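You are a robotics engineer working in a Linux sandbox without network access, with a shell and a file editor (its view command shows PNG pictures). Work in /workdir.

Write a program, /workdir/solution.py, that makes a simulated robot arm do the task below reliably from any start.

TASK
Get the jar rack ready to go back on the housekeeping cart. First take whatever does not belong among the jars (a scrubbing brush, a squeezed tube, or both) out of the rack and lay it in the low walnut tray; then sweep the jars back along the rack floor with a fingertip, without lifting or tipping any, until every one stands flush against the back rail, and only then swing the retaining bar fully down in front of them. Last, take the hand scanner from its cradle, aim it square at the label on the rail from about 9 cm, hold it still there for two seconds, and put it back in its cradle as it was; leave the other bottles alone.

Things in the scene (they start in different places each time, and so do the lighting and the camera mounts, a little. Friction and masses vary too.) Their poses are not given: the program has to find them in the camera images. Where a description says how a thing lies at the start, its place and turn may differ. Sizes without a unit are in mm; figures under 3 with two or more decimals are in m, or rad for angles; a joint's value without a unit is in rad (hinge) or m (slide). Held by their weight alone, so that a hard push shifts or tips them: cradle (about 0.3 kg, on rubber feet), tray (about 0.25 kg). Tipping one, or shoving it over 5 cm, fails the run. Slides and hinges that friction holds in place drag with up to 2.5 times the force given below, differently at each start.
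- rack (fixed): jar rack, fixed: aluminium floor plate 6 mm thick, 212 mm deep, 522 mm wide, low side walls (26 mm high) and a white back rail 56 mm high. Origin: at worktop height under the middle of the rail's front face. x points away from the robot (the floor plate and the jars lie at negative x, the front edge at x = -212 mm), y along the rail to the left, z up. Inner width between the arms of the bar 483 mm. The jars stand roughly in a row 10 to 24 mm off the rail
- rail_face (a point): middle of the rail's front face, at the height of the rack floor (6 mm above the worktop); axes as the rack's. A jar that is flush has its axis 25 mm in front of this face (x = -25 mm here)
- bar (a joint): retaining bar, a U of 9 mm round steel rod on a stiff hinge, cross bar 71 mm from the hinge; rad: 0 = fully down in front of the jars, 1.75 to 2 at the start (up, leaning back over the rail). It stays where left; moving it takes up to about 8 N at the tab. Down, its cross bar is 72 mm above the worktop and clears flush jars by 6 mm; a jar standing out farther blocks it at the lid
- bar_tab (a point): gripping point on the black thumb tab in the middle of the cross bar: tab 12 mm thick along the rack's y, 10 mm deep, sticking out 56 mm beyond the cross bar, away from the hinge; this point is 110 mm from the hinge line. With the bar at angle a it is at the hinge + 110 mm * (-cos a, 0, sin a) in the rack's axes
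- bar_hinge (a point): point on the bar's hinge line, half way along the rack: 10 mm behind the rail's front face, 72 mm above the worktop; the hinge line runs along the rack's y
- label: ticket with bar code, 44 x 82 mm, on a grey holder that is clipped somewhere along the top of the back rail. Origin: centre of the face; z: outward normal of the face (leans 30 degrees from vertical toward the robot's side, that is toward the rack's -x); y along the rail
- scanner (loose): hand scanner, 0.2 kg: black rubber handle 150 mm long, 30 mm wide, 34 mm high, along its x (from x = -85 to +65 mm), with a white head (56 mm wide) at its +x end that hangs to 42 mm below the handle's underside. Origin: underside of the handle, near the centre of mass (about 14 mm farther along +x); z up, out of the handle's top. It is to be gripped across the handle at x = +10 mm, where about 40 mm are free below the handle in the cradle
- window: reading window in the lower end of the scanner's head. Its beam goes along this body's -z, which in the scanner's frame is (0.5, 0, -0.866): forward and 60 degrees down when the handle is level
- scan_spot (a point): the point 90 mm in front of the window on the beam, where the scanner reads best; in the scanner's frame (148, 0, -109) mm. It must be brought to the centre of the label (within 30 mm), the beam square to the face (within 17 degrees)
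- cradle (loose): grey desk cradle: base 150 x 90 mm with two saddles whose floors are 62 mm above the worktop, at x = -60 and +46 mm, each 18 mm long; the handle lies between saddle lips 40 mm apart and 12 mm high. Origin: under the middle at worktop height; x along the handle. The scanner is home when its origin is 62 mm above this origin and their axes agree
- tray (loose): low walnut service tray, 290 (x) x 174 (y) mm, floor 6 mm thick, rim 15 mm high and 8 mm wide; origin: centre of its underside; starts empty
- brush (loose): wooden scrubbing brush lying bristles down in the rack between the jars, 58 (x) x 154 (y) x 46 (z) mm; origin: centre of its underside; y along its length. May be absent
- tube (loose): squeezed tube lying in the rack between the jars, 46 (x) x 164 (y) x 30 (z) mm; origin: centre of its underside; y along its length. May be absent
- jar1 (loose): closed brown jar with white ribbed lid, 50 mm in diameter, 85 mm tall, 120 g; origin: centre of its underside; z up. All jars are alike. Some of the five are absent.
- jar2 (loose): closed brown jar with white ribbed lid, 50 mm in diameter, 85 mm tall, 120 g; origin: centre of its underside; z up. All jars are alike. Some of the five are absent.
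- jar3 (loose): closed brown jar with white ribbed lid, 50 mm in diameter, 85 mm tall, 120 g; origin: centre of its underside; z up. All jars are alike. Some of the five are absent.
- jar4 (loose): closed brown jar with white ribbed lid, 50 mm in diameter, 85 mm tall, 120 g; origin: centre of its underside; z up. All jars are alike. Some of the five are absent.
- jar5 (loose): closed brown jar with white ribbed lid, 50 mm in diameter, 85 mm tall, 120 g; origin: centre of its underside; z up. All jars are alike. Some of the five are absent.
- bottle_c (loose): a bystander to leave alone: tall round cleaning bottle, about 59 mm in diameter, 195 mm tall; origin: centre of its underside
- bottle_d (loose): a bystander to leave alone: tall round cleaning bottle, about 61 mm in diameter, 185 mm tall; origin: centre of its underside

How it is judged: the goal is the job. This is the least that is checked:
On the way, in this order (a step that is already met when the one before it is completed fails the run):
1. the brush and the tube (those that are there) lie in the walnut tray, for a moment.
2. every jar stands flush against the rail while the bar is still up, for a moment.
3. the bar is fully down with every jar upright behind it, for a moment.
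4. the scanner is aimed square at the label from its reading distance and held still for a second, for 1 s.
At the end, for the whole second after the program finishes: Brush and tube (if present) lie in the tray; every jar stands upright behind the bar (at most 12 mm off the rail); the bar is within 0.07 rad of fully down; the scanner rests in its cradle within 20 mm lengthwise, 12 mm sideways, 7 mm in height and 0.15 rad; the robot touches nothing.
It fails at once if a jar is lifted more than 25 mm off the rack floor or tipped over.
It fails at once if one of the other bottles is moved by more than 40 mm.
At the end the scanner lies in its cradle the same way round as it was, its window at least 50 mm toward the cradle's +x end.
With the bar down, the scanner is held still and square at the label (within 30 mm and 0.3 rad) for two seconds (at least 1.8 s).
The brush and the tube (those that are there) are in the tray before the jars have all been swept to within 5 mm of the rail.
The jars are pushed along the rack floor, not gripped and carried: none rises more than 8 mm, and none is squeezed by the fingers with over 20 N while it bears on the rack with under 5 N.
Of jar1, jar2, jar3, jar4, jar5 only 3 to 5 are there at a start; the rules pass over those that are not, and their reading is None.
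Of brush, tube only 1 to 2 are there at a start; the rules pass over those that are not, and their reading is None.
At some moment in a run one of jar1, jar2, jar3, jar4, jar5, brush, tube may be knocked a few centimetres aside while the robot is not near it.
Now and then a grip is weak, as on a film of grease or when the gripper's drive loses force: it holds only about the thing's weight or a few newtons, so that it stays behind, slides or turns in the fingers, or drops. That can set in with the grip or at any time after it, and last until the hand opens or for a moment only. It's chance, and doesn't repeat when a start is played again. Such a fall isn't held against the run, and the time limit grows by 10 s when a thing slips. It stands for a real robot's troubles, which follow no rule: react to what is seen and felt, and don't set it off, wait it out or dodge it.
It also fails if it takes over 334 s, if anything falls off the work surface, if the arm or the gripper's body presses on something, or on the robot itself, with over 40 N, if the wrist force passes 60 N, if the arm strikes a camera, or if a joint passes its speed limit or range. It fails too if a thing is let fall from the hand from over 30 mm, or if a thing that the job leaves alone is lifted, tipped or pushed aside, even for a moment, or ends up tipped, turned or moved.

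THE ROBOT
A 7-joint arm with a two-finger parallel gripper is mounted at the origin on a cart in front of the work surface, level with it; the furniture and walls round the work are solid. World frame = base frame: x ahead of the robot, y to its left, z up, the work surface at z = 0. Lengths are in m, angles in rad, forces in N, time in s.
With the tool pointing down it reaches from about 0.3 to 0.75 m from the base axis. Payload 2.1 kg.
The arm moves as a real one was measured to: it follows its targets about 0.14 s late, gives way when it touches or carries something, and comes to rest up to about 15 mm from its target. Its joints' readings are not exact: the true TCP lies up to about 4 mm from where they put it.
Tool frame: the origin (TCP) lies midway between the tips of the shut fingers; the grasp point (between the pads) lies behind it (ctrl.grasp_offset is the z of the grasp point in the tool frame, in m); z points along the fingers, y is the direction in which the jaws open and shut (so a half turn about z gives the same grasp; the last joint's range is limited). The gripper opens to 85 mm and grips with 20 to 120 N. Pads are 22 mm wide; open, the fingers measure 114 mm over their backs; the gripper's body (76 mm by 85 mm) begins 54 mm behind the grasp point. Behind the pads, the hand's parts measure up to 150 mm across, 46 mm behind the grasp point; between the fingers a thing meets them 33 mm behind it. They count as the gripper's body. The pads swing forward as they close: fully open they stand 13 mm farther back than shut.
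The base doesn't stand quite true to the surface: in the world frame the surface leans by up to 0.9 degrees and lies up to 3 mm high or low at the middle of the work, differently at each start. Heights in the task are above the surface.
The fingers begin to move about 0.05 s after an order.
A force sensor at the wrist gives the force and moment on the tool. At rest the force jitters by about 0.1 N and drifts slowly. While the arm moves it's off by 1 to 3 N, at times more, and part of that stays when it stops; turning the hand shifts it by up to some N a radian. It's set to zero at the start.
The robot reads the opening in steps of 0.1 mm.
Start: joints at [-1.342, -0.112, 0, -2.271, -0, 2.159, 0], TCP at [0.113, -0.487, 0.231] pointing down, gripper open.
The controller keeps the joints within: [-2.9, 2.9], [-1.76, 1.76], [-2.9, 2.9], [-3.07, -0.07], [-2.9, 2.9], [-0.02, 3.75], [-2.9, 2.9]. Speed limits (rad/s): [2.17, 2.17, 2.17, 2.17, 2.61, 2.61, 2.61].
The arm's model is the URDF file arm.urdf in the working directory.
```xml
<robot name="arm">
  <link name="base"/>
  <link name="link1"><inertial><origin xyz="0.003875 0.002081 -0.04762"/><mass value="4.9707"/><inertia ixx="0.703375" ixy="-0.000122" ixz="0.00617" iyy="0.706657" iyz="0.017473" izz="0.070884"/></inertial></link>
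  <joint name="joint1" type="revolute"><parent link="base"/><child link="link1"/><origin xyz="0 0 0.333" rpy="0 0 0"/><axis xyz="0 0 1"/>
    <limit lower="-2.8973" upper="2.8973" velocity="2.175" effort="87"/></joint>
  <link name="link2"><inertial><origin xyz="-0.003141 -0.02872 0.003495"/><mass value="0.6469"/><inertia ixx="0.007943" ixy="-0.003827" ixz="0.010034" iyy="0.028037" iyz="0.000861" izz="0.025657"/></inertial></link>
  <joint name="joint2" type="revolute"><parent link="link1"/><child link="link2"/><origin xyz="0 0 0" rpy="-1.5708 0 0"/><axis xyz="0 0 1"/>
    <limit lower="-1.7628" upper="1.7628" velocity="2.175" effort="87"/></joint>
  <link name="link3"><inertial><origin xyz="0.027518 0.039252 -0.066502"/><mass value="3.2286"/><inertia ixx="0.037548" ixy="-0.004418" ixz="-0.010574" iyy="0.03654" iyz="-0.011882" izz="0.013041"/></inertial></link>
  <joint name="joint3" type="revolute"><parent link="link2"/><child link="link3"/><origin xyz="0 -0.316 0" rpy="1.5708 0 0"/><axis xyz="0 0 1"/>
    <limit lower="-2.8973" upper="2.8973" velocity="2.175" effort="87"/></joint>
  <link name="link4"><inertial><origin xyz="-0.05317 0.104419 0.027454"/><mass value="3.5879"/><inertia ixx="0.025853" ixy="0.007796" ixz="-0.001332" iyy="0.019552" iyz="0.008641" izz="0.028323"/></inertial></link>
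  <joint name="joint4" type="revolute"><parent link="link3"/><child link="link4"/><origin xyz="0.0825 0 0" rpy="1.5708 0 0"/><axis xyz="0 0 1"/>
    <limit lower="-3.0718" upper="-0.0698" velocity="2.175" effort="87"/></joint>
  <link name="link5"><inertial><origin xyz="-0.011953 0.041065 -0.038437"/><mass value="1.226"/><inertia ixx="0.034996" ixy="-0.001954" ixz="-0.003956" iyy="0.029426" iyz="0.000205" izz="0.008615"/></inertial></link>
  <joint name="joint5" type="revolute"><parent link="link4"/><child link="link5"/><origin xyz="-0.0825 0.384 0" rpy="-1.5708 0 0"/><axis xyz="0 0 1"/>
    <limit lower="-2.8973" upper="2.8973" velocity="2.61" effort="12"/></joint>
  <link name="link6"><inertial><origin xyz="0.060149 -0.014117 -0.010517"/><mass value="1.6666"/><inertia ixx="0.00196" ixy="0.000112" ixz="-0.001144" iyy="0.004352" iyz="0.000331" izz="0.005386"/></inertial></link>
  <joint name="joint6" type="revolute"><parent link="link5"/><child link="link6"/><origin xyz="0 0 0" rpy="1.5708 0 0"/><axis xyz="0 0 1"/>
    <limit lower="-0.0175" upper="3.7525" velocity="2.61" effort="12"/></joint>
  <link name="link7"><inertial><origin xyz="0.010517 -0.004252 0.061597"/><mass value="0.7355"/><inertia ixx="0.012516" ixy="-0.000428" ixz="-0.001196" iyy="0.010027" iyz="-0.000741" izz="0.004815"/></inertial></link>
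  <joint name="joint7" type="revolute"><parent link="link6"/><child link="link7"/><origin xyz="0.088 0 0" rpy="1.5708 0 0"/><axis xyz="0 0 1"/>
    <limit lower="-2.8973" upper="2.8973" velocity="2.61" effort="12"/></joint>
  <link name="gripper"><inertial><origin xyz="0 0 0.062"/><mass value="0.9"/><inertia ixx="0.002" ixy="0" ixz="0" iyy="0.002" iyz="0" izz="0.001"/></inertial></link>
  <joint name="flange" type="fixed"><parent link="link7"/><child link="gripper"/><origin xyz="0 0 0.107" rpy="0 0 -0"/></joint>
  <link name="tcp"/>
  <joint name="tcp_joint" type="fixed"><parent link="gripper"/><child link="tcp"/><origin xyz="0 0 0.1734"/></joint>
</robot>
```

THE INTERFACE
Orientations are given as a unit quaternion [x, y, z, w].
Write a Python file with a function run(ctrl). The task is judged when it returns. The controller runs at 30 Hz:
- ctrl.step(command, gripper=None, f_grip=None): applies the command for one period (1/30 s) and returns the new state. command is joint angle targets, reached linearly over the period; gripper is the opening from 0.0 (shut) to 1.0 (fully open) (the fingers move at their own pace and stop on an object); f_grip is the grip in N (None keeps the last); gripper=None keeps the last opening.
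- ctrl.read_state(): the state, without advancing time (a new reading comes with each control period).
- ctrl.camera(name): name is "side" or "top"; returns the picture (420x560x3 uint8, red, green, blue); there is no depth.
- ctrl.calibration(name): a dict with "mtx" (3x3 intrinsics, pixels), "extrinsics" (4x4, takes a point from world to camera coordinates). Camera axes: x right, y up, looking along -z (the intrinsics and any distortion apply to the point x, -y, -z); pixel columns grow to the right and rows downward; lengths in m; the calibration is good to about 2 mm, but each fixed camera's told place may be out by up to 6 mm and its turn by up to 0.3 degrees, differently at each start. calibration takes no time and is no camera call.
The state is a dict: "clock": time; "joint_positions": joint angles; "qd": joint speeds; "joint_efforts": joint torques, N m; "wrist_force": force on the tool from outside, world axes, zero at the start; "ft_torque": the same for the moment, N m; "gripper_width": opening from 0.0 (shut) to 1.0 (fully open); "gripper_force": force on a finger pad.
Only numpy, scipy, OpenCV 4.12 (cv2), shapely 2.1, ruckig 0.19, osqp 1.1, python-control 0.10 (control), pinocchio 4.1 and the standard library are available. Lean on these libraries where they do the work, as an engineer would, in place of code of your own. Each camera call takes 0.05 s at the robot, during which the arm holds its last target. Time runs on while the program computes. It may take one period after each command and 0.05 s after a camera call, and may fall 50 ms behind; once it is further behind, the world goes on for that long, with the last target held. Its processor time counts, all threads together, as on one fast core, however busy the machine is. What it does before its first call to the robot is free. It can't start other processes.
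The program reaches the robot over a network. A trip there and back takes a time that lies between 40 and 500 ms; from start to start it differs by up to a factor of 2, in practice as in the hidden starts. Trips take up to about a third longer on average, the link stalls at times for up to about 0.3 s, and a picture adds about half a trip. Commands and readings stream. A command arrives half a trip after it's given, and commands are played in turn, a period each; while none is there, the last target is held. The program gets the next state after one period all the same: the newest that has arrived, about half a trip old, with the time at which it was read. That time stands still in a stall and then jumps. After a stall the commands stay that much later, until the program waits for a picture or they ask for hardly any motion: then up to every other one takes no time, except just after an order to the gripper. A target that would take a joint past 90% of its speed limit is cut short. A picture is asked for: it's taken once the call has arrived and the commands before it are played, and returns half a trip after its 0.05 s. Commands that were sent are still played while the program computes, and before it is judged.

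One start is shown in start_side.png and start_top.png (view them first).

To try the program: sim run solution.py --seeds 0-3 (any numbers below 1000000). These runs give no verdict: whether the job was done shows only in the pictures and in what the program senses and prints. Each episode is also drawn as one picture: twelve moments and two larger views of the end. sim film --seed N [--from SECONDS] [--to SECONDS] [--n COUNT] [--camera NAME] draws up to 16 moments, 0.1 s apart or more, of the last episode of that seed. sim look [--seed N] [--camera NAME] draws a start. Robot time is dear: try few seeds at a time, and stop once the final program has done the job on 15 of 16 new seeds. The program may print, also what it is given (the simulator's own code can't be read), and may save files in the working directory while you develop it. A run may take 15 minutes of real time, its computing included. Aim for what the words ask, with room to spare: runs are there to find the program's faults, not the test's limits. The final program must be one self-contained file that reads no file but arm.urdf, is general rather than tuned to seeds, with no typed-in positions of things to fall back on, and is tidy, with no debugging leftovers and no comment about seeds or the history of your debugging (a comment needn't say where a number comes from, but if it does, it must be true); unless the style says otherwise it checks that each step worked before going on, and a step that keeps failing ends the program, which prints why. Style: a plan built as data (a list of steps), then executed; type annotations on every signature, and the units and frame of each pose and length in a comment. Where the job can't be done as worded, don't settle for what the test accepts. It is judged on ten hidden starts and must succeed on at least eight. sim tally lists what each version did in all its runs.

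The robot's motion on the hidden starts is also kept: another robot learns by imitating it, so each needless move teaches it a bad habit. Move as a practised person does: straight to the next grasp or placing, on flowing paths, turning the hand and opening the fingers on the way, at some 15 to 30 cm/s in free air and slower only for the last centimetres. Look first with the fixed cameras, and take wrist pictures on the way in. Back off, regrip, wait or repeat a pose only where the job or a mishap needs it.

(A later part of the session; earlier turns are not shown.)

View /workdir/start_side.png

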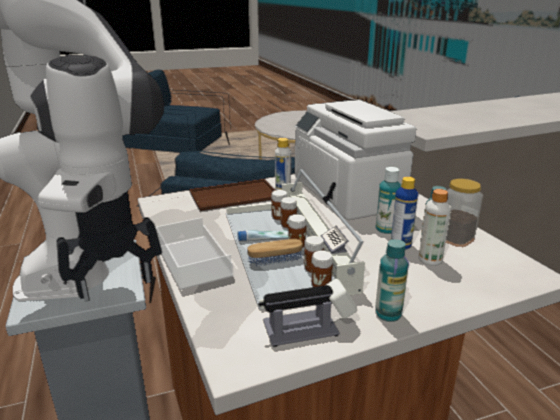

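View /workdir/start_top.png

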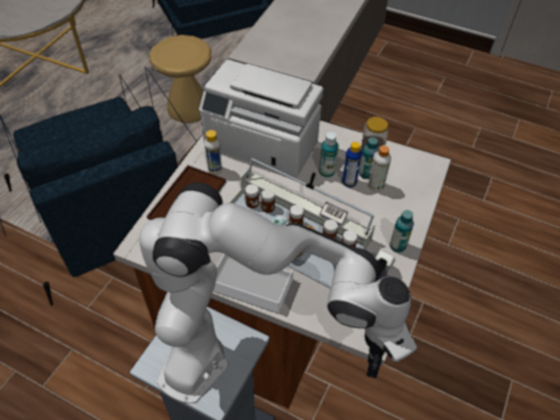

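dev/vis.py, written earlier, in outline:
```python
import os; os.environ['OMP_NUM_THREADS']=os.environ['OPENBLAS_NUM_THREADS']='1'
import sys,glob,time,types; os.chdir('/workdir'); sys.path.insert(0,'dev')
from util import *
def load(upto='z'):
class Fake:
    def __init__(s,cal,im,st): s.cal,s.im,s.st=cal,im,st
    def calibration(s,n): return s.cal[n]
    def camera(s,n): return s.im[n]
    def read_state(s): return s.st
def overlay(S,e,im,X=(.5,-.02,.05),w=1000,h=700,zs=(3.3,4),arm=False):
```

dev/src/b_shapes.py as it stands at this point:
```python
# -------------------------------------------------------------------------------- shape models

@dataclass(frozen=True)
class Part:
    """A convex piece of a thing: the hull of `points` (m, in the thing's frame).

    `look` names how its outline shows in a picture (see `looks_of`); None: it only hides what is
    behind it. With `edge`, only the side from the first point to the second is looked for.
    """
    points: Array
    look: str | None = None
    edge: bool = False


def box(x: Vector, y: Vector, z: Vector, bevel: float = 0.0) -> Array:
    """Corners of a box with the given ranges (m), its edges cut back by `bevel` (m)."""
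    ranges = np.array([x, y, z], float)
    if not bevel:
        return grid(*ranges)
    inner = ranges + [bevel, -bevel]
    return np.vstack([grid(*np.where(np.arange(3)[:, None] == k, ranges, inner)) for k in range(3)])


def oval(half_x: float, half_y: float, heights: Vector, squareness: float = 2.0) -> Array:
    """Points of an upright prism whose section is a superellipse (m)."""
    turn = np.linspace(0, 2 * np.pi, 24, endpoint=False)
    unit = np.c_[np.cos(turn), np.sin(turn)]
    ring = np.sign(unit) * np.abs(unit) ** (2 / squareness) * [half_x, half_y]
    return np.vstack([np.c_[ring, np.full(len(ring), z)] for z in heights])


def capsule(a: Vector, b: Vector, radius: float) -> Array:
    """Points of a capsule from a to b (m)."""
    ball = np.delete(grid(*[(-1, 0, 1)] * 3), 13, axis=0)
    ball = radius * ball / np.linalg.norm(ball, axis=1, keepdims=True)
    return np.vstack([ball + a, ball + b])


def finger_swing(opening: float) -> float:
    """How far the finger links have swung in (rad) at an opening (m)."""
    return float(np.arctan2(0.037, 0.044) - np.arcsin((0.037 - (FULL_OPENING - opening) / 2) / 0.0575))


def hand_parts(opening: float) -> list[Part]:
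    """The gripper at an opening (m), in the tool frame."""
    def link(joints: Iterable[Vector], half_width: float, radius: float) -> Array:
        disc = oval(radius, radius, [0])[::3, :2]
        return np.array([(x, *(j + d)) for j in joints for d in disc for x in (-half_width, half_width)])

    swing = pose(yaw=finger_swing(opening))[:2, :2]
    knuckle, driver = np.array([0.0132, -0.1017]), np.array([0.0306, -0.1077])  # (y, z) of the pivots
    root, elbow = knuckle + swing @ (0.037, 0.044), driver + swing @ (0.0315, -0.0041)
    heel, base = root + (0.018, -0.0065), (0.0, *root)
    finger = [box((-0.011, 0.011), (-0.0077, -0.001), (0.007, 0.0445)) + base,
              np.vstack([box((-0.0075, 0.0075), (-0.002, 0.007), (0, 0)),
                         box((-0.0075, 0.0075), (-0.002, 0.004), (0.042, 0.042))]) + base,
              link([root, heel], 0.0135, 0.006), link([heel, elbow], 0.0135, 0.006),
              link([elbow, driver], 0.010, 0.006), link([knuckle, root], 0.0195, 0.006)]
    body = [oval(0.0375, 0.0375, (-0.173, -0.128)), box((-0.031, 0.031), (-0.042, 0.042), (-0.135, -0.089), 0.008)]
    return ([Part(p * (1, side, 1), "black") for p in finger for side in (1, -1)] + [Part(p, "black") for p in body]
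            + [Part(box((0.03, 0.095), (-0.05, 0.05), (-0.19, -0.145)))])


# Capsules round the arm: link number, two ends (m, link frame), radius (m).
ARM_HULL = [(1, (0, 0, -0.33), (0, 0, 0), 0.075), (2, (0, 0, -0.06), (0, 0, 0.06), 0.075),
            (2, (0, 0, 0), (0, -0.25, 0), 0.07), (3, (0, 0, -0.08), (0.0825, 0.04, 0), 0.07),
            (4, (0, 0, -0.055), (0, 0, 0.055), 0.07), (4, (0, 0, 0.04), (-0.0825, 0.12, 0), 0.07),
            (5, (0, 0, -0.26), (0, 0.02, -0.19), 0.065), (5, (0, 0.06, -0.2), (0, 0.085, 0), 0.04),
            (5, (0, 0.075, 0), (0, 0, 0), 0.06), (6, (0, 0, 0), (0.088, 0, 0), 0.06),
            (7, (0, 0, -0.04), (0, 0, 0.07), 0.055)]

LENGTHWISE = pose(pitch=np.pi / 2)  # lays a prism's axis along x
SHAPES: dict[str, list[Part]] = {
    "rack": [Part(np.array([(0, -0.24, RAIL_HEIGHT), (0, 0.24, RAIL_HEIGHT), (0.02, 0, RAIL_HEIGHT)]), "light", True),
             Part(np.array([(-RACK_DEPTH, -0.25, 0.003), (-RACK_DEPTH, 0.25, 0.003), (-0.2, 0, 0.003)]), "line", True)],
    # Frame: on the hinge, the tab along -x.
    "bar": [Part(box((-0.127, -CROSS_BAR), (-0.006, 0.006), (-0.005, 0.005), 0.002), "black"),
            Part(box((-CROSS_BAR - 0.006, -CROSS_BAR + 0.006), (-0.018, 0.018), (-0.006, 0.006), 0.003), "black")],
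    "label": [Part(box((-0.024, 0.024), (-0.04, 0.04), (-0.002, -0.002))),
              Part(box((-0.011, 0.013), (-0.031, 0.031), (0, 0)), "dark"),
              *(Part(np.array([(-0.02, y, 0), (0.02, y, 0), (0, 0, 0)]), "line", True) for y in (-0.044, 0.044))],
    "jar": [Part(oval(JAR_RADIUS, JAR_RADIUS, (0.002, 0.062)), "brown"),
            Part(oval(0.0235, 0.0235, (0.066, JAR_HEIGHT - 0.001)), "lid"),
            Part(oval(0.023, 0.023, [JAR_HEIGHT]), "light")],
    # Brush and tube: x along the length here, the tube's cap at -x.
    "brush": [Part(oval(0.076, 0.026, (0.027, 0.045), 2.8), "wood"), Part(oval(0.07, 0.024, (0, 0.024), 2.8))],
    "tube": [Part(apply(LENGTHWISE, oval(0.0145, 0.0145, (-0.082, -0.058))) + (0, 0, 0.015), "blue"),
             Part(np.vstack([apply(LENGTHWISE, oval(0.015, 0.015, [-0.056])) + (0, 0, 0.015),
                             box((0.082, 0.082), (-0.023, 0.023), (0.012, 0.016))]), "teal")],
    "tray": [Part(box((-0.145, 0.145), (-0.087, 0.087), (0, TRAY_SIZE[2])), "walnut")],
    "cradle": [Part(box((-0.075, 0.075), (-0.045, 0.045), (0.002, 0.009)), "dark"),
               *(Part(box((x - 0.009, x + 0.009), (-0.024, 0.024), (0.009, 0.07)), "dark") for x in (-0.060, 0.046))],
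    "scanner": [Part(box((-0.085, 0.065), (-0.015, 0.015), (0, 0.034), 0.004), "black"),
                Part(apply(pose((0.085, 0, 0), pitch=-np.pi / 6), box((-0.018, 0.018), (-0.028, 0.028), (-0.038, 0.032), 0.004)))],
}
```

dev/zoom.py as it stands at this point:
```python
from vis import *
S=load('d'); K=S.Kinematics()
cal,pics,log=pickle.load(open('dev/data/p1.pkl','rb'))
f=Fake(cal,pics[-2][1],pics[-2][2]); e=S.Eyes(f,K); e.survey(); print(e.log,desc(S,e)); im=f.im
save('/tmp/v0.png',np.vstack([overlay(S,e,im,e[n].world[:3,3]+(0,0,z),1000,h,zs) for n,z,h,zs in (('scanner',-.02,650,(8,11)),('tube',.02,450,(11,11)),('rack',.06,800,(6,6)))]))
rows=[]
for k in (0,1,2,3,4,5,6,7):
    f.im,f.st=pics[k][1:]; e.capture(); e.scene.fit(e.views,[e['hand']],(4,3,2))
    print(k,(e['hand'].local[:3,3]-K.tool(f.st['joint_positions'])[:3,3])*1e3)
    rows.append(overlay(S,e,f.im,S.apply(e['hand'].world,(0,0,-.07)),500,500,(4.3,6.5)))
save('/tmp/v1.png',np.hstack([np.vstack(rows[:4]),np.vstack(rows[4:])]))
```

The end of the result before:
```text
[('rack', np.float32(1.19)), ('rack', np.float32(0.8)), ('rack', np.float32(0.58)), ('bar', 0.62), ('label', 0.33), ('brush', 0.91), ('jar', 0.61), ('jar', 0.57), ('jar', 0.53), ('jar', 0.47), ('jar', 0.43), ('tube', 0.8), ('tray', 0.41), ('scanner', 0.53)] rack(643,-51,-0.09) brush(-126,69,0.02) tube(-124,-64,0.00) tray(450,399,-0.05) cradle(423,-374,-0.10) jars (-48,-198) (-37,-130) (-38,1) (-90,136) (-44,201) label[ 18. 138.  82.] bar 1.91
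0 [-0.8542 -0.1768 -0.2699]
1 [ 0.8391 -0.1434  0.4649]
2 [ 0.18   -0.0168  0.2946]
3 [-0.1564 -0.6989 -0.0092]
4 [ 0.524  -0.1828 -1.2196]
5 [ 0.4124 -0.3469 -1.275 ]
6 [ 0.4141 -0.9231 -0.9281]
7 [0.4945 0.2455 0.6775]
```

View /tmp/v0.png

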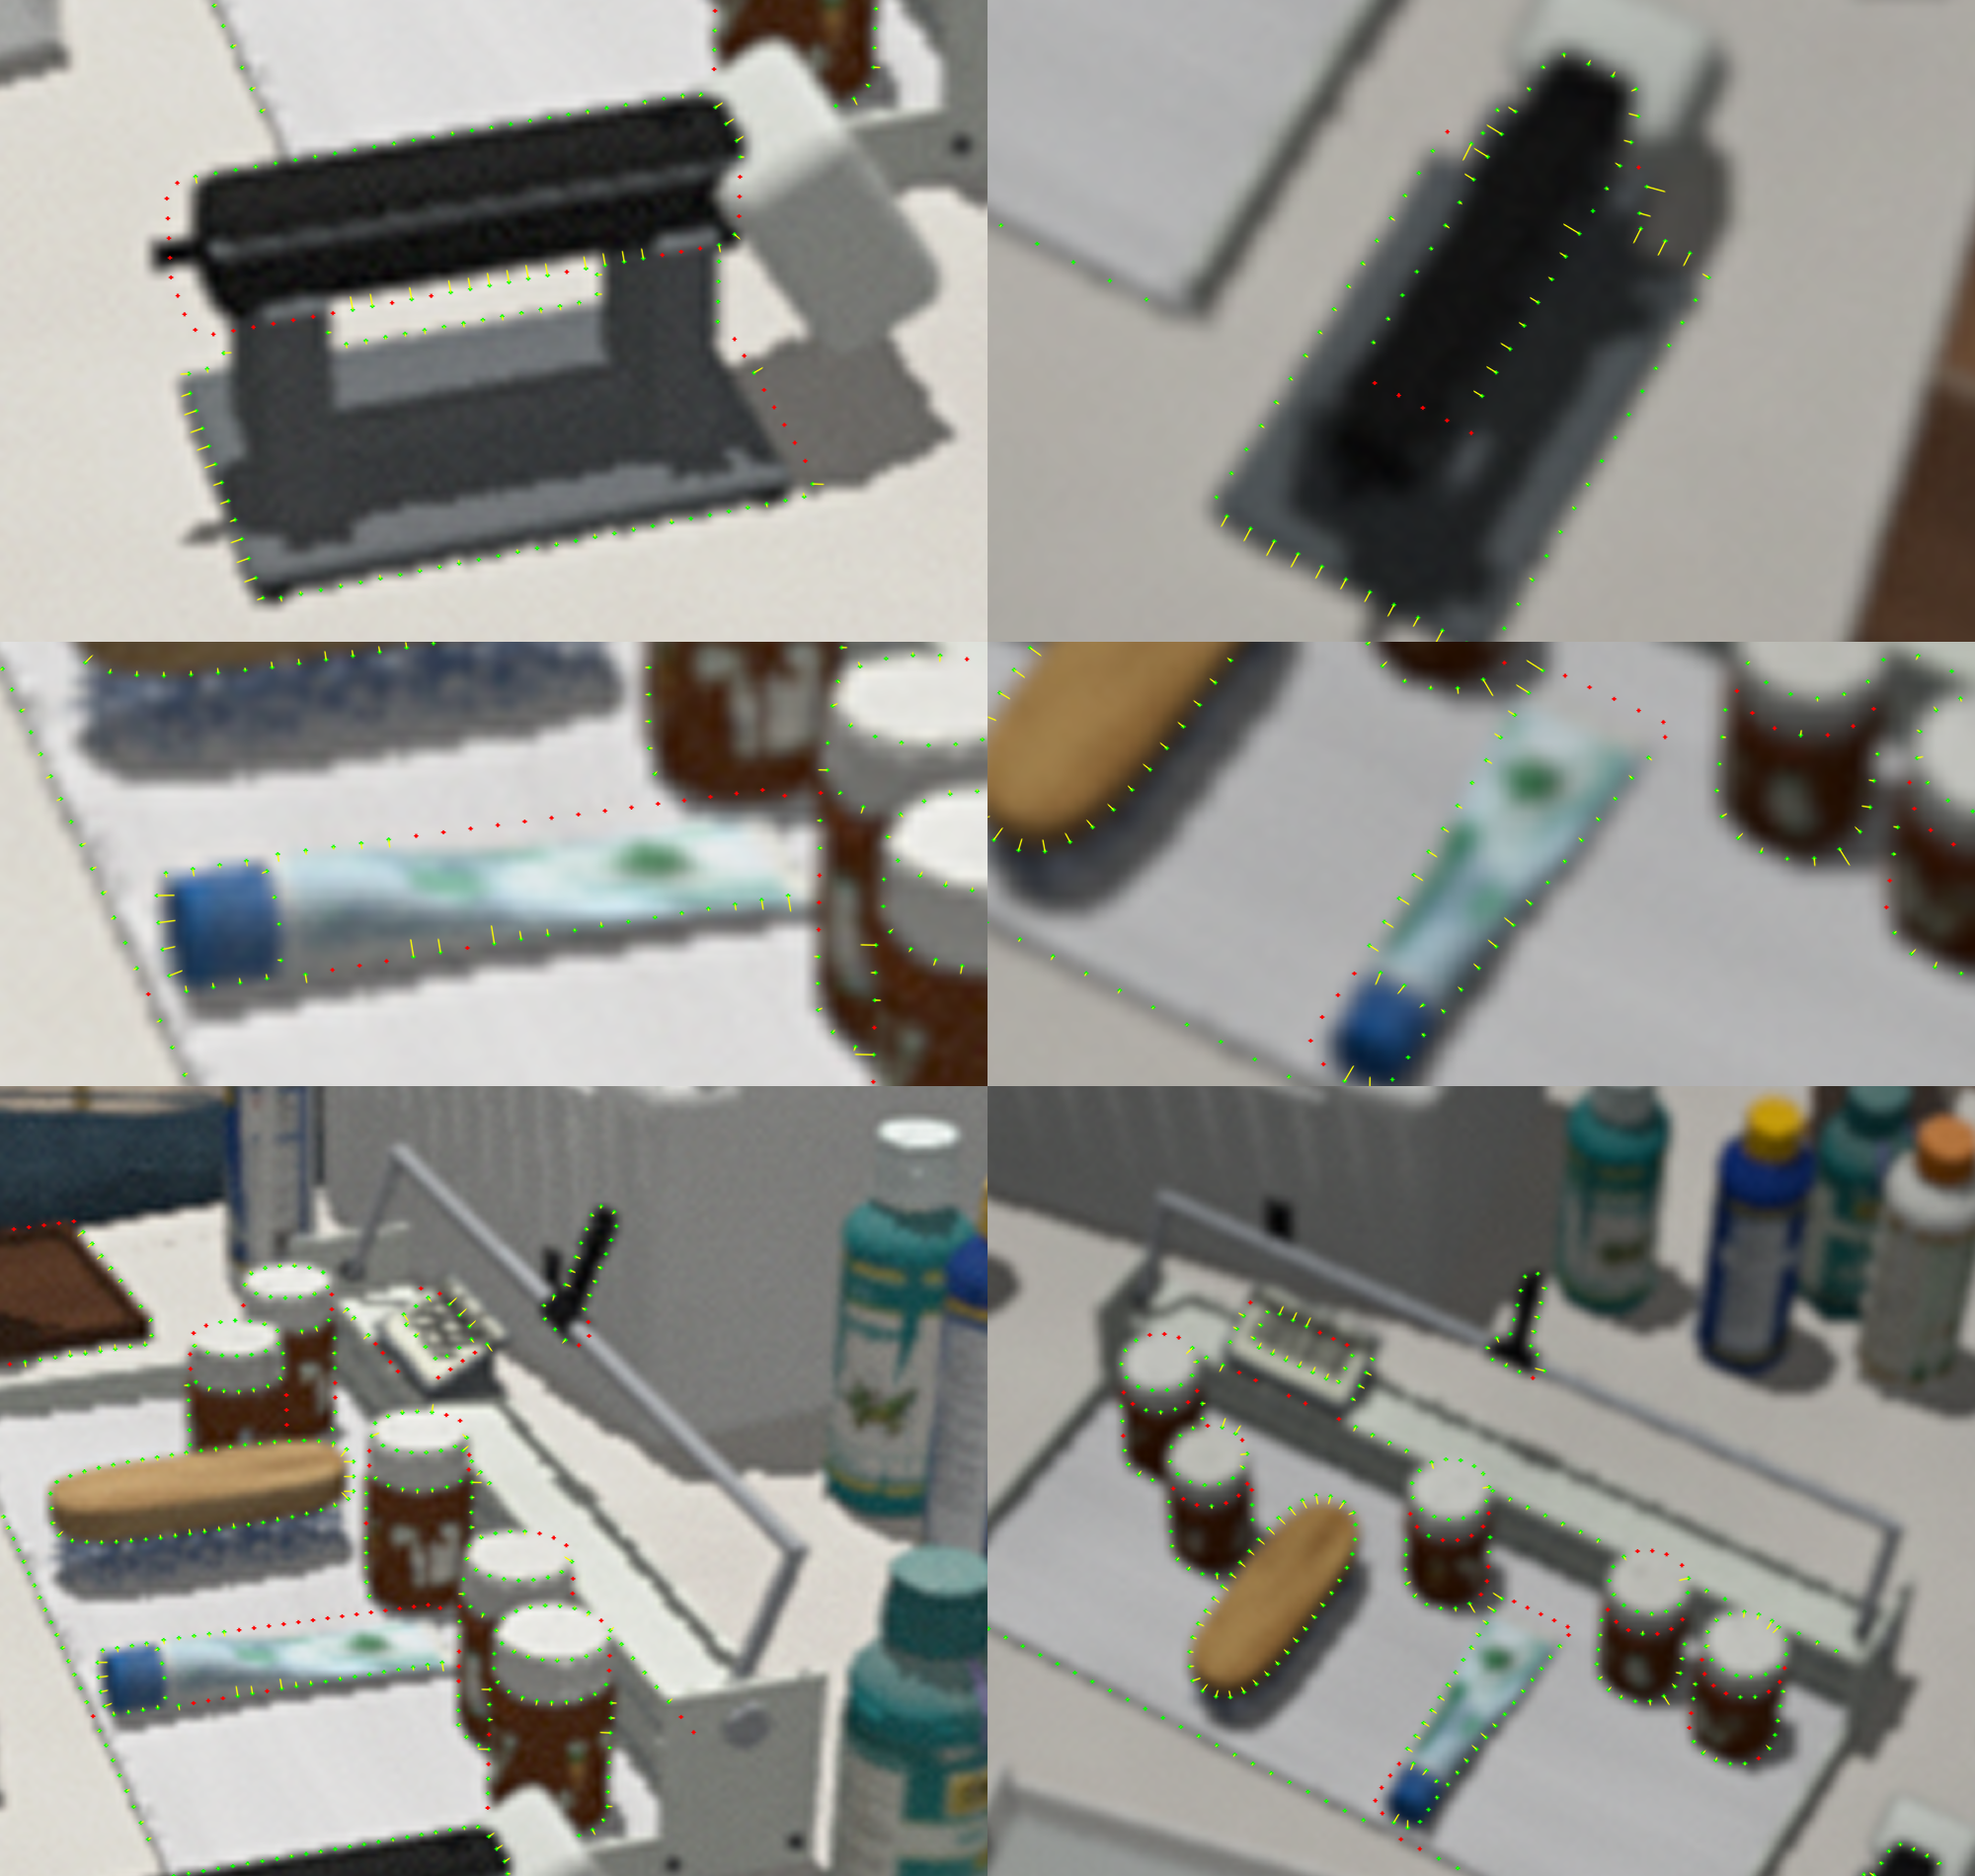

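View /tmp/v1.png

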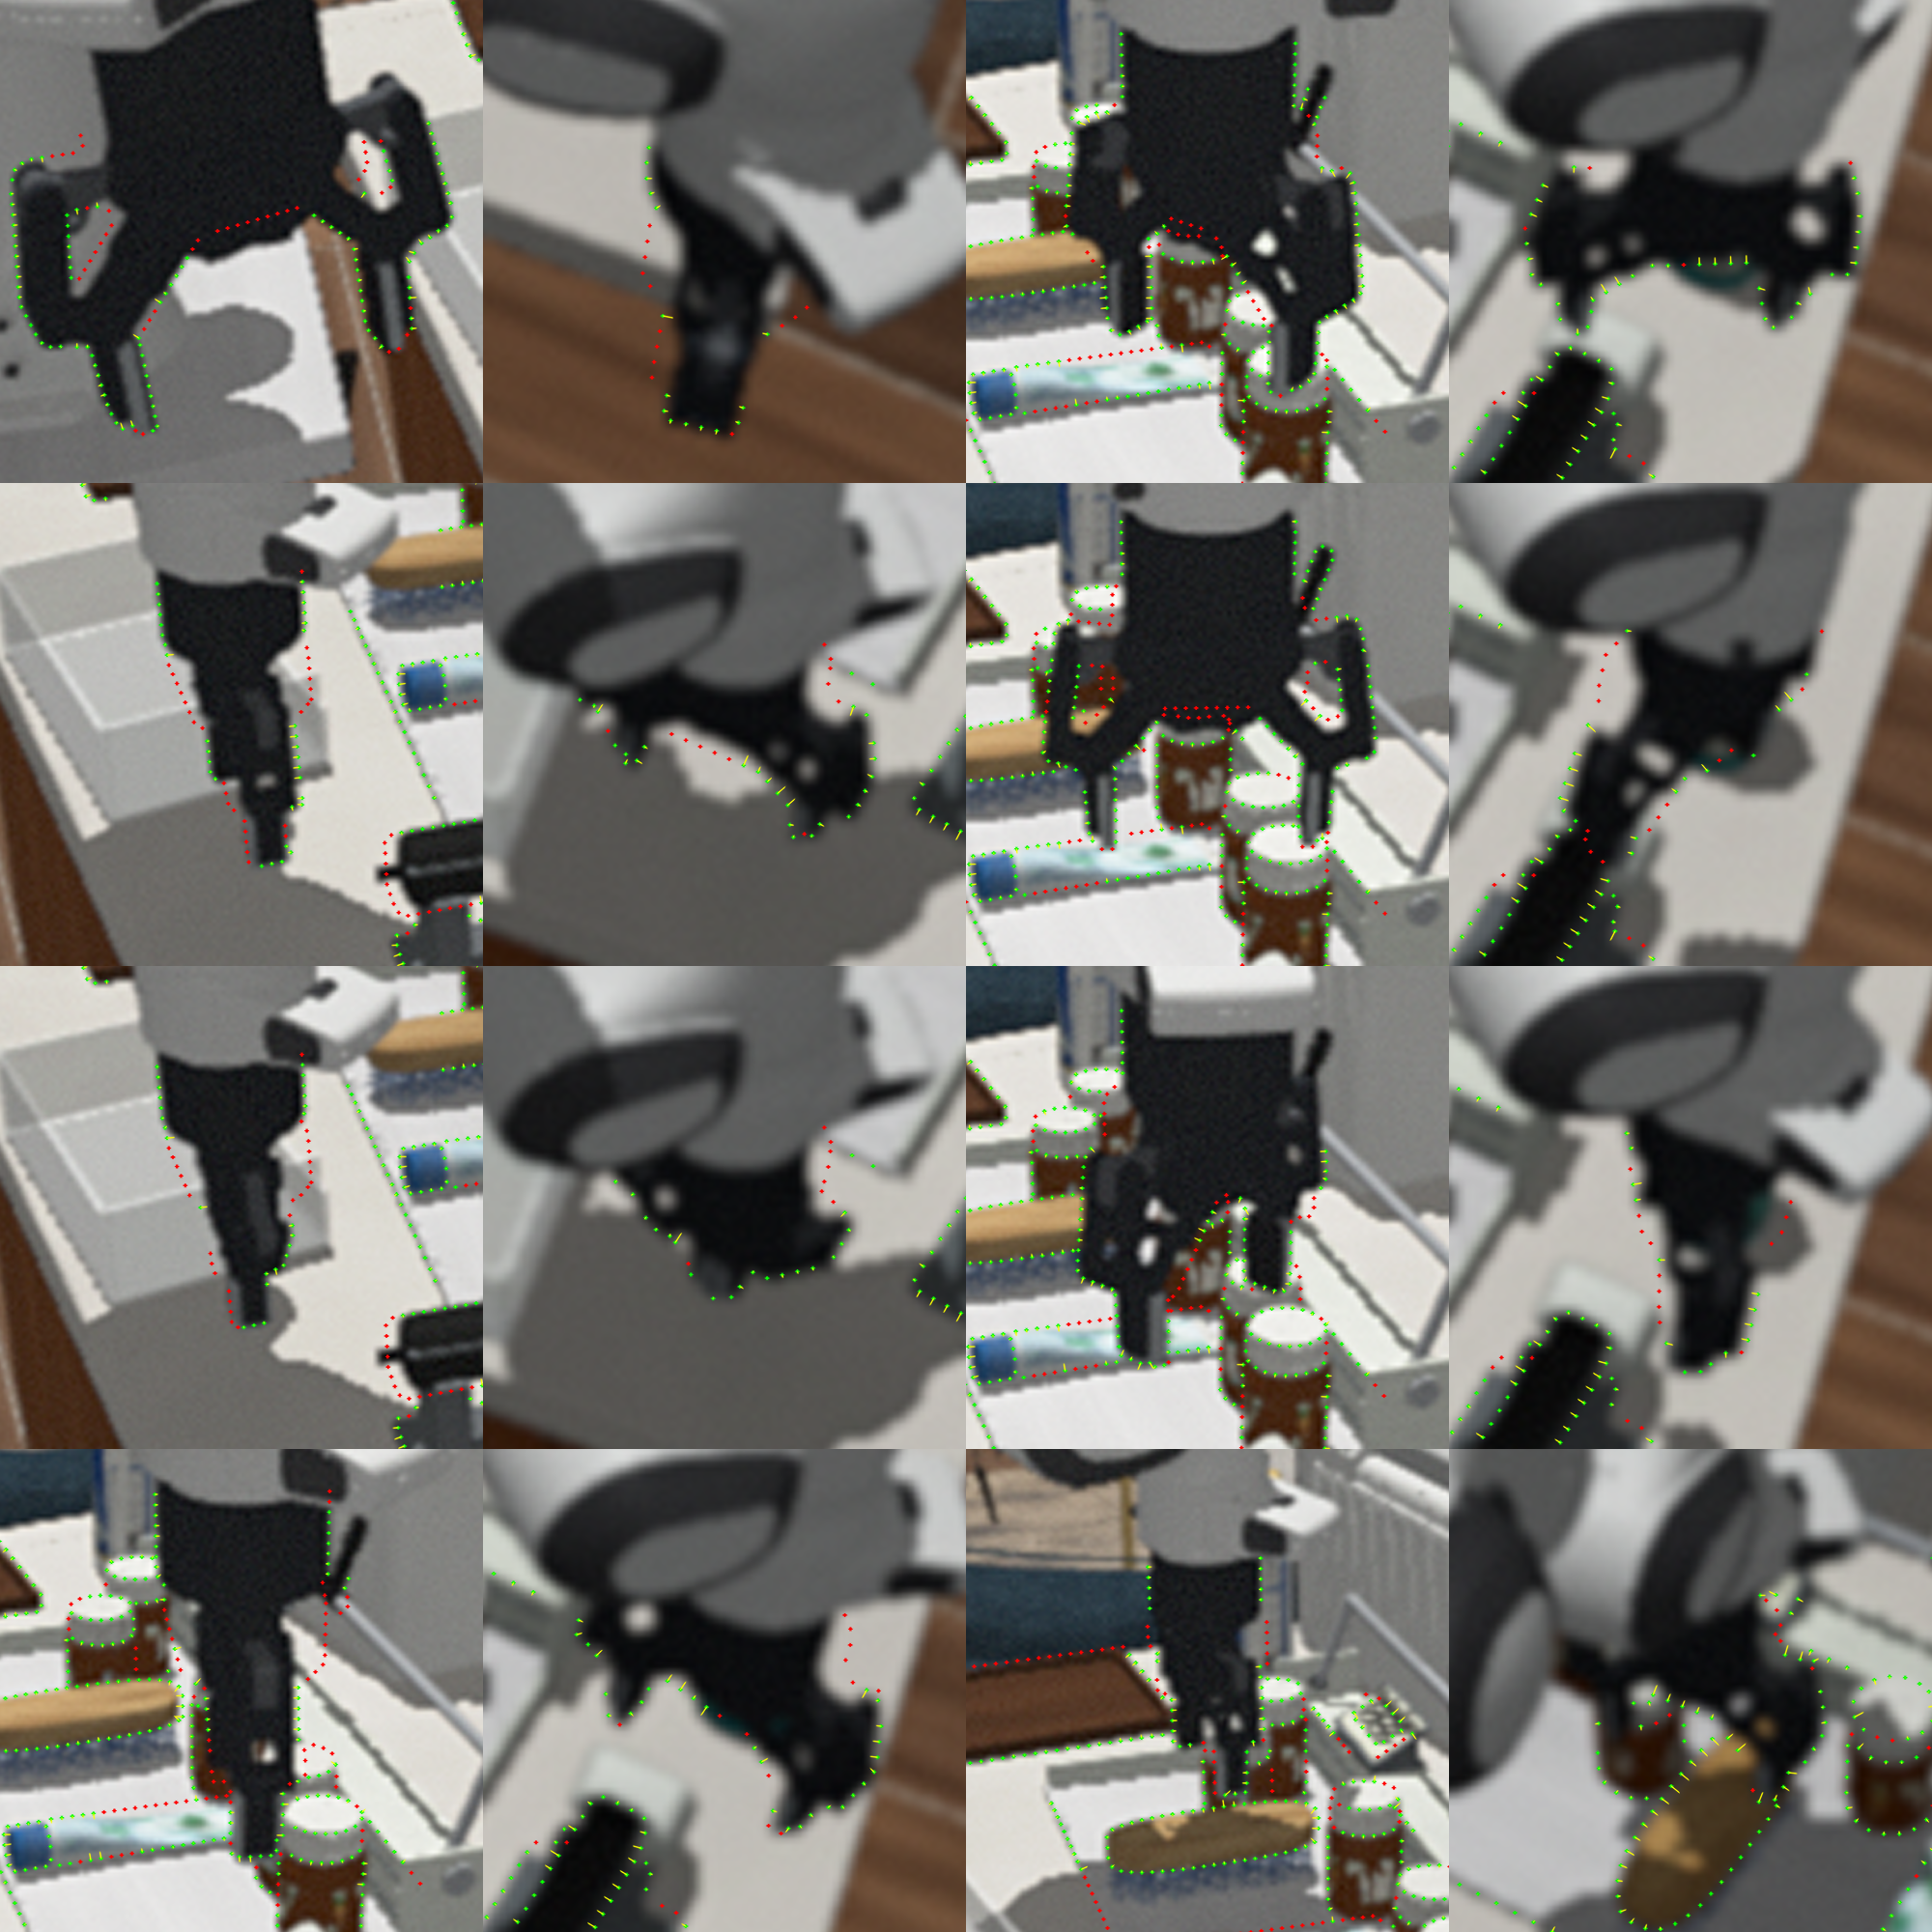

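```bash
cd /workdir/dev; python - <<'E'
p='src/b_shapes.py'; s=open(p).read()
s=s.replace("box((-0.031, 0.031), (-0.042, 0.042), (-0.135, -0.089), 0.008)","box((-0.018, 0.018), (-0.040, 0.040), (-0.135, -0.095), 0.004),\n            box((-0.016, 0.016), (-0.022, 0.022), (-0.12, -0.073), 0.004)")
s=s.replace("link([knuckle, root], 0.0195, 0.006)","link([knuckle, root], 0.018, 0.006)")
s=s.replace("oval(0.076, 0.026, (0.027, 0.045), 2.8)","oval(0.073, 0.023, (0.027, 0.045), 2.8)")
s=s.replace("box((0.082, 0.082), (-0.023, 0.023), (0.012, 0.016))","box((0.07, 0.07), (-0.022, 0.022), (0.004, 0.008))")
s=s.replace("(-0.082, -0.058)","(-0.080, -0.058)").replace("box((-0.085, 0.065), (-0.015, 0.015), (0, 0.034), 0.004)","box((-0.08, 0.062), (-0.015, 0.015), (0, 0.034), 0.004)")
open(p,'w').write(s)
E
cat > shapecal.py <<'E'
from vis import *
import dataclasses
S=load('d'); K=S.Kinematics()
data=[pickle.load(open(f,'rb')) for f in sorted(glob.glob('dev/data/s[0-9]*.pkl'))]
cal,pics,log=pickle.load(open('dev/data/p1.pkl','rb')); data+=[(cal,*pics[-2][1:])]*2
for f in glob.glob('dev/data/tray_*.pkl'): data.append(pickle.load(open(f,'rb')))
keys=[(n,i) for n,ps in S.SHAPES.items() for i,p in enumerate(ps) if p.look]
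tot=np.zeros(6*len(keys)); orig={k:S.SHAPES[k[0]][k[1]].points.copy() for k in keys}
out0=S.Scene.outlines
def tagged(self,view,wanted,present,spacing):
    L=out0(self,view,wanted,present,spacing)
    for l in L:
        name=[n for n,b in self.bodies.items() if b is l.body][0].rstrip('0123456789'); l.key=None
        if name in S.SHAPES:
            c=[(np.linalg.norm(np.maximum(0,np.maximum(p.points.min(0)-l.points,l.points-p.points.max(0))),axis=1).mean(),i) for i,p in enumerate(S.SHAPES[name]) if p.look==l.look]; l.key=(name,min(c)[1])
    return L
fit0=S.Scene.fit
def fit(self,*a,**k): self.P0=self.covariance.copy(); self.acc=np.zeros(self.SIZE); fit0(self,*a,**k)
n0=S.Scene.nudge
def nudge(self,c): self.acc=self.acc+c; n0(self,c)
S.Scene.fit=fit; S.Scene.nudge=nudge
for it in range(3):
    H=np.zeros((len(tot),)*2); g=np.zeros(len(tot))
    for d in data:
        e=S.Eyes(Fake(*d),K); e.survey(); sc=e.scene; B=list(sc.bodies.values()); A=[];Z=[];r=[];w=[]
        for v in e.views:
            for l in tagged(sc,v,B,B,2.5):
                rows,dist,wt=sc.misfit(l,2.5); z=np.zeros((len(dist),len(tot)))
                if l.key:
                    k=keys.index(l.key); P=S.SHAPES[l.key[0]][l.key[1]].points; lo,hi=P.min(0),P.max(0); u=np.where(hi-lo>1e-4,(l.points-lo)/np.maximum(hi-lo,1e-4),.5)
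                    dv=rows[:,l.body.slot][:,:3]; z[:,6*k:6*k+3]=dv*(1-u); z[:,6*k+3:6*k+6]=dv*u
                A.append(rows);Z.append(z);r.append(dist);w.append(wt/(1+(dist/1.0)**2))
        A,Z,r,w=map(np.concatenate,(A,Z,r,w)); r=r+A@sc.acc
        G=np.linalg.solve(np.eye(sc.SIZE)+sc.P0@(A.T*w@A),sc.P0); C=Z.T*w@A
        H+=Z.T*w@Z-C@G@C.T; g+=Z.T*w@r-C@G@(A.T*w@r)
    sig=np.full(len(tot),.002)
    for k,key in enumerate(keys):
        if key[0] in('rack','tray'): sig[6*k:6*k+6]=.0003
        if key[0] in('jar',): sig[6*k:6*k+6]=.0005
    Pi=np.diag(1/sig**2); dx=np.linalg.solve(H+Pi,g-Pi@tot); tot+=dx
    for k,(n,i) in enumerate(keys):
        P=orig[n,i]; lo,hi=P.min(0),P.max(0); u=np.where(hi-lo>1e-4,(P-lo)/np.maximum(hi-lo,1e-4),.5)
        S.SHAPES[n][i]=dataclasses.replace(S.SHAPES[n][i],points=P+tot[6*k:6*k+3]*(1-u)+tot[6*k+3:6*k+6]*u)
for k,(n,i) in enumerate(keys):
    P=S.SHAPES[n][i].points; print(n,i,(np.c_[P.min(0),P.max(0)].ravel()*1e3).round(1),'  d',(tot[6*k:6*k+6].reshape(2,3).T.ravel()*1e3).round(1))
E
python shapecal.py; python vis.py $(seq 0 23)
```

```text
rack 0 [  -0.6   20.  -240.   240.    55.8   55.8]   d [-0.6  0.  -0.  -0.  -0.2 -0.2]
rack 1 [-211.8 -200.  -250.   250.     3.1    3.1]   d [ 0.2 -0.  -0.   0.   0.1  0.1]
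bar 0 [-126.4  -67.1   -6.     5.4   -5.     4.3]   d [ 0.6  3.9  0.  -0.6 -0.  -0.7]
bar 1 [-77.5 -66.3 -14.4  14.6  -7.2   5. ]   d [-0.5 -1.3  3.6 -3.4 -1.2 -1. ]
label 1 [ -6.9  17.  -30.6  31.1  -3.5  -3.5]   d [ 4.1  4.   0.4  0.1 -3.5 -3.5]
label 2 [-20.   20.  -44.3  -0.   -7.7  -7.7]   d [-0.   0.  -0.3 -0.  -7.7 -7.7]
label 3 [-20.   20.    0.   44.4  -1.   -1. ]   d [ 0.   0.   0.   0.4 -1.  -1. ]
jar 0 [-25.1  25.5 -25.1  25.1   2.3  62. ]   d [-0.1  0.5 -0.1  0.1  0.3 -0. ]
jar 1 [-23.3  23.3 -23.7  23.6  65.2  84. ]   d [ 0.2 -0.2 -0.2  0.1 -0.8  0. ]
jar 2 [-23.   22.6 -23.1  23.1  85.1  85.1]   d [-0.  -0.4 -0.1  0.1  0.1  0.1]
brush 0 [-73.2  73.2 -23.9  24.1  27.9  45.9]   d [-0.2  0.2 -0.9  1.1  0.9  0.9]
tube 0 [-78.7 -58.3 -13.8  10.7   1.4  27.9]   d [ 1.3 -0.3  0.7 -3.8  0.9 -1.6]
tube 1 [-55.9  68.8 -18.2  21.6   4.2  26.1]   d [ 0.1 -1.2  3.8 -0.4  4.2 -3.9]
tray 0 [-144.7  144.7  -86.6   86.6    0.7   14.5]   d [ 0.3 -0.3  0.4 -0.4  0.7 -0.5]
cradle 0 [-78.3  71.  -44.3  45.    1.1   7.1]   d [-3.3 -4.   0.7  0.  -0.9 -1.9]
cradle 1 [-67.5 -50.4 -23.9  24.2   9.   70.2]   d [1.5 0.6 0.1 0.2 0.  0.2]
cradle 2 [ 38.7  55.2 -26.   23.1   9.   68.2]   d [ 1.7  0.2 -2.  -0.9  0.  -1.8]
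scanner 0 [-79.7  65.1 -12.4  15.3   1.7  33.2]   d [ 0.3  3.1  2.6  0.3  1.7 -0.8]
0 1.77 rack:1.2899999618530273 rack:0.8399999737739563 bar:0.71 label:0.36 brush:0.77 jar:0.73 jar:0.68 jar:0.61 jar:0.61 jar:0.54 tube:0.64 tray:0.4 scanner:0.67
     rack(648,-47,-0.09) brush(-127,68,-0.02) tube(-124,-63,0.03) tray(453,401,-0.06) cradle(428,-371,-0.11) jars (-47,-198) (-37,-130) (-37,1) (-89,137) (-43,202) label[ 18. 138.  82.] bar 1.93
1 1.66 rack:1.1399999856948853 rack:0.7200000286102295 rack:0.699999988079071 bar:0.52 label:0.45 brush:0.82 jar:0.71 jar:0.68 jar:0.58 jar:0.49 jar:0.25 tube:0.3 tray:0.41 scanner:0.72
     rack(654,-13,0.06) brush(-126,69,0.00) tube(-80,35,0.02) tray(409,364,-0.04) cradle(334,-377,0.06) jars (-93,-107) (-46,-43) (-48,133) (-70,217) label[  18. -119.   82.] bar 1.94
2 1.63 rack:1.3300000429153442 bar:0.83 label:0.45 brush:0.7 jar:0.71 jar:0.62 jar:0.58 jar:0.4 jar:0.24 tube:0.24 tray:0.52 scanner:0.78
     rack(632,-117,0.01) brush(-126,-63,-0.04) tray(422,311,0.04) cradle(324,-293,0.03) jars (-74,-188) (-40,-127) (-37,3) (-54,112) label[ 18. 147.  82.] bar 1.87
3 1.67 rack:1.2400000095367432 rack:1.059999942779541 rack:0.7300000190734863 bar:0.73 label:0.41 brush:0.72 jar:0.55 jar:0.57 jar:0.55 jar:0.49 jar:0.25 tube:0.63 tray:0.32 scanner:0.63
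     rack(647,23,0.02) brush(-127,62,-0.01) tube(-124,-67,0.01) tray(450,412,0.14) cradle(412,-402,-0.02) jars (-44,-209) (-43,0) (-49,125) (-41,196) label[  17. -221.   82.] bar 1.93
4 1.62 rack:1.340000033378601 rack:0.8500000238418579 bar:0.82 label:0.62 brush:0.8 jar:0.73 jar:0.72 jar:0.68 jar:0.62 jar:0.23 tube:0.68 tray:0.41 scanner:0.65
     rack(664,-6,0.08) brush(-128,69,-0.09) tube(-125,-58,-0.00) tray(457,403,-0.03) cradle(359,-304,0.08) jars (-50,-130) (-45,1) (-41,129) (-48,192) label[  18. -145.   82.] bar 1.88
5 1.51 rack:1.4700000286102295 bar:0.72 label:0.56 brush:0.74 jar:0.64 jar:0.63 jar:0.57 jar:0.46 jar:0.24 tube:0.5 tray:0.35 scanner:0.65
     rack(638,-63,-0.04) brush(-131,65,-0.00) tube(-123,-70,-0.18) tray(356,367,-0.00) cradle(444,-397,-0.01) jars (-60,-209) (-60,-128) (-41,3) (-77,173) label[ 18. 146.  82.] bar 1.77
6 1.62 rack:1.3799999952316284 rack:1.0299999713897705 bar:0.68 label:0.51 brush:0.77 jar:0.67 jar:0.62 jar:0.58 jar:0.48 jar:0.32 tube:0.62 tray:0.4 scanner:0.77
     rack(623,-24,-0.03) brush(-127,68,-0.03) tube(-125,-62,0.02) tray(416,363,0.02) cradle(377,-438,0.07) jars (-66,-181) (-49,-2) (-88,91) (-87,146) (-40,194) label[18. 43. 83.] bar 1.83
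7 1.58 rack:1.350000023841858 rack:1.0099999904632568 bar:0.73 label:0.39 brush:0.72 jar:0.75 jar:0.58 jar:0.57 jar:0.23 tube:0.19 tray:0.33 scanner:0.69
     rack(660,18,-0.05) brush(-128,-65,0.03) tray(449,420,0.10) cradle(472,-389,0.02) jars (-36,3) (-47,127) (-50,195) label[ 18. 126.  82.] bar 1.94
8 1.92 rack:1.2799999713897705 rack:0.9599999785423279 bar:0.59 label:0.44 brush:0.76 jar:0.66 jar:0.52 jar:0.46 jar:0.23 tube:0.53 tray:0.58 scanner:0.52
     rack(651,-48,0.05) brush(-127,-64,-0.02) tube(-123,69,0.05) tray(486,342,-0.01) cradle(482,-405,-0.06) jars (-85,-183) (-47,-131) (-46,0) label[ 18. -60.  83.] bar 1.84
9 1.93 rack:1.2300000190734863 rack:0.8899999856948853 rack:0.6299999952316284 bar:0.73 label:0.48 brush:0.12 jar:0.7 jar:0.69 jar:0.67 jar:0.55 jar:0.24 tube:0.65 tray:0.41 scanner:0.51
     rack(647,-23,0.05) tube(-127,65,-0.07) tray(452,397,-0.09) cradle(424,-370,-0.08) jars (-93,-185) (-58,-85) (-49,2) (-70,129) label[ 18. 138.  82.] bar 1.96
10 1.99 rack:1.2100000381469727 rack:0.800000011920929 rack:0.49000000953674316 bar:0.65 label:0.35 brush:0.82 jar:0.75 jar:0.68 jar:0.68 jar:0.46 jar:0.22 tube:0.66 tray:0.4 scanner:0.44
     rack(677,-69,0.01) brush(-128,67,0.02) tube(-128,-64,0.02) tray(450,408,-0.07) cradle(484,-407,-0.09) jars (-73,-188) (-43,-130) (-41,-3) (-75,184) label[ 18. -61.  82.] bar 1.86
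11 1.6 rack:1.2799999713897705 rack:0.7599999904632568 bar:0.77 label:0.45 brush:0.75 jar:0.73 jar:0.67 jar:0.65 jar:0.63 jar:0.51 tube:0.64 tray:0.42 scanner:0.51
     rack(661,-46,0.07) brush(-124,-61,0.02) tube(-126,67,0.04) tray(495,340,-0.03) cradle(376,-400,0.09) jars (-54,-205) (-37,-130) (-36,3) (-45,129) (-58,209) label[18. 98. 82.] bar 1.77
12 1.57 rack:1.3600000143051147 bar:0.75 label:0.47 brush:0.69 jar:0.72 jar:0.58 jar:0.6 jar:0.62 jar:0.46 tube:0.27 tray:0.38 scanner:0.77
     rack(636,19,-0.05) brush(-129,68,0.06) tube(-147,39,3.00) tray(453,385,0.05) cradle(418,-383,0.01) jars (-36,-190) (-68,-132) (-65,-12) (-39,131) (-103,170) label[ 18. -94.  82.] bar 1.76
13 1.58 rack:1.2400000095367432 rack:0.8500000238418579 rack:0.7900000214576721 bar:0.74 label:0.39 brush:0.87 jar:0.66 jar:0.67 jar:0.54 jar:0.2 tube:0.65 tray:0.38 scanner:0.81
     rack(676,13,-0.05) brush(-125,65,-0.07) tube(-123,-62,0.03) tray(464,408,-0.05) cradle(472,-387,0.01) jars (-37,-190) (-48,-129) (-42,-4) label[ 18. 147.  82.] bar 1.75
14 1.65 rack:1.3300000429153442 rack:0.8999999761581421 bar:0.76 label:0.64 brush:0.72 jar:0.71 jar:0.67 jar:0.6 jar:0.56 jar:0.49 tube:0.64 tray:0.42 scanner:0.82
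     rack(660,4,0.07) brush(-126,-62,0.05) tube(-126,64,0.03) tray(357,372,0.05) cradle(434,-378,0.06) jars (-55,-199) (-41,-127) (-47,-0) (-81,129) (-65,209) label[18. 12. 82.] bar 1.91
15 1.61 rack:1.1100000143051147 rack:1.0800000429153442 rack:0.6499999761581421 bar:0.46 label:0.69 brush:0.69 jar:0.6 jar:0.52 jar:0.38 jar:0.27 tube:0.59 tray:0.39 scanner:0.68
     rack(642,-51,-0.08) brush(-129,69,-0.02) tube(-126,-63,-0.05) tray(437,400,-0.07) cradle(467,-390,0.09) jars (-50,-189) (-43,-121) (-45,175) label[  18. -119.   82.] bar 1.81
16 1.6 rack:1.399999976158142 bar:0.73 label:0.42 brush:0.13 jar:0.79 jar:0.68 jar:0.66 jar:0.25 tube:0.66 tray:0.4 scanner:0.75
     rack(632,-9,-0.02) tube(-122,70,-0.00) tray(435,407,0.03) cradle(378,-342,-0.10) jars (-66,-143) (-35,128) (-64,188) label[  18. -165.   82.] bar 1.95
17 1.54 rack:1.4600000381469727 bar:0.73 label:0.47 brush:0.75 jar:0.66 jar:0.64 jar:0.62 jar:0.26 tube:0.26 tray:0.53 scanner:0.67
     rack(660,-27,-0.02) brush(-123,-62,0.01) tube(-172,-91,3.04) tray(465,383,0.05) cradle(369,-440,-0.02) jars (-62,-205) (-61,20) (-79,130) label[ 18. -40.  82.] bar 1.88
18 1.58 rack:1.4500000476837158 bar:0.8 label:0.53 brush:0.74 jar:0.67 jar:0.62 jar:0.58 jar:0.52 jar:0.49 tube:0.24 tray:0.35 scanner:0.69
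     rack(666,-25,-0.00) brush(-129,-65,0.08) tray(357,372,0.02) cradle(436,-362,-0.09) jars (-84,-184) (-41,-125) (-95,14) (-63,121) (-75,204) label[18. 83. 83.] bar 1.75
19 1.57 rack:1.4299999475479126 bar:0.84 label:0.39 brush:0.16 jar:0.7 jar:0.68 jar:0.56 jar:0.26 tube:0.6 tray:0.34 scanner:0.68
     rack(647,17,-0.08) tube(-126,-64,-0.09) tray(487,395,-0.02) cradle(350,-296,-0.12) jars (-75,-163) (-60,81) (-110,185) label[18. 72. 82.] bar 1.86
20 1.69 rack:1.1299999952316284 rack:0.8799999952316284 rack:0.5699999928474426 bar:0.7 label:0.58 brush:0.76 jar:0.8 jar:0.7 jar:0.55 jar:0.29 tube:0.31 tray:0.38 scanner:0.82
     rack(663,9,0.02) brush(-125,67,0.01) tube(-168,37,3.01) tray(465,390,-0.03) cradle(396,-423,-0.08) jars (-78,-148) (-74,-21) (-49,209) label[  18. -149.   82.] bar 1.97
21 1.65 rack:1.2799999713897705 rack:1.059999942779541 rack:0.6200000047683716 bar:0.71 label:0.46 brush:0.91 jar:0.72 jar:0.69 jar:0.64 jar:0.23 tube:0.21 tray:0.43 scanner:0.74
     rack(673,4,-0.08) brush(-129,62,-0.02) tray(498,409,-0.03) cradle(491,-401,-0.14) jars (-35,-194) (-46,-6) (-47,189) label[ 18. 158.  82.] bar 1.79
22 1.72 rack:1.100000023841858 rack:0.8899999856948853 rack:0.5799999833106995 bar:0.67 label:0.4 brush:0.8 jar:0.7 jar:0.68 jar:0.56 jar:0.53 jar:0.21 tube:0.61 tray:0.41 scanner:0.52
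     rack(649,-37,0.02) brush(-126,-65,0.03) tube(-123,65,-0.08) tray(433,411,0.01) cradle(487,-384,-0.07) jars (-54,-161) (-44,-4) (-45,124) (-41,191) label[ 17. 162.  82.] bar 1.96
23 1.82 rack:1.190000057220459 rack:0.7400000095367432 rack:0.6399999856948853 bar:0.87 label:0.34 brush:0.12 jar:0.89 jar:0.83 jar:0.82 jar:0.71 jar:0.5 tube:0.67 tray:0.4 scanner:0.85
     rack(664,1,-0.07) tube(-120,-62,0.00) tray(439,410,0.05) cradle(482,-386,-0.11) jars (-38,-193) (-47,-129) (-41,1) (-49,128) (-36,188) label[18. 94. 83.] bar 1.82
```

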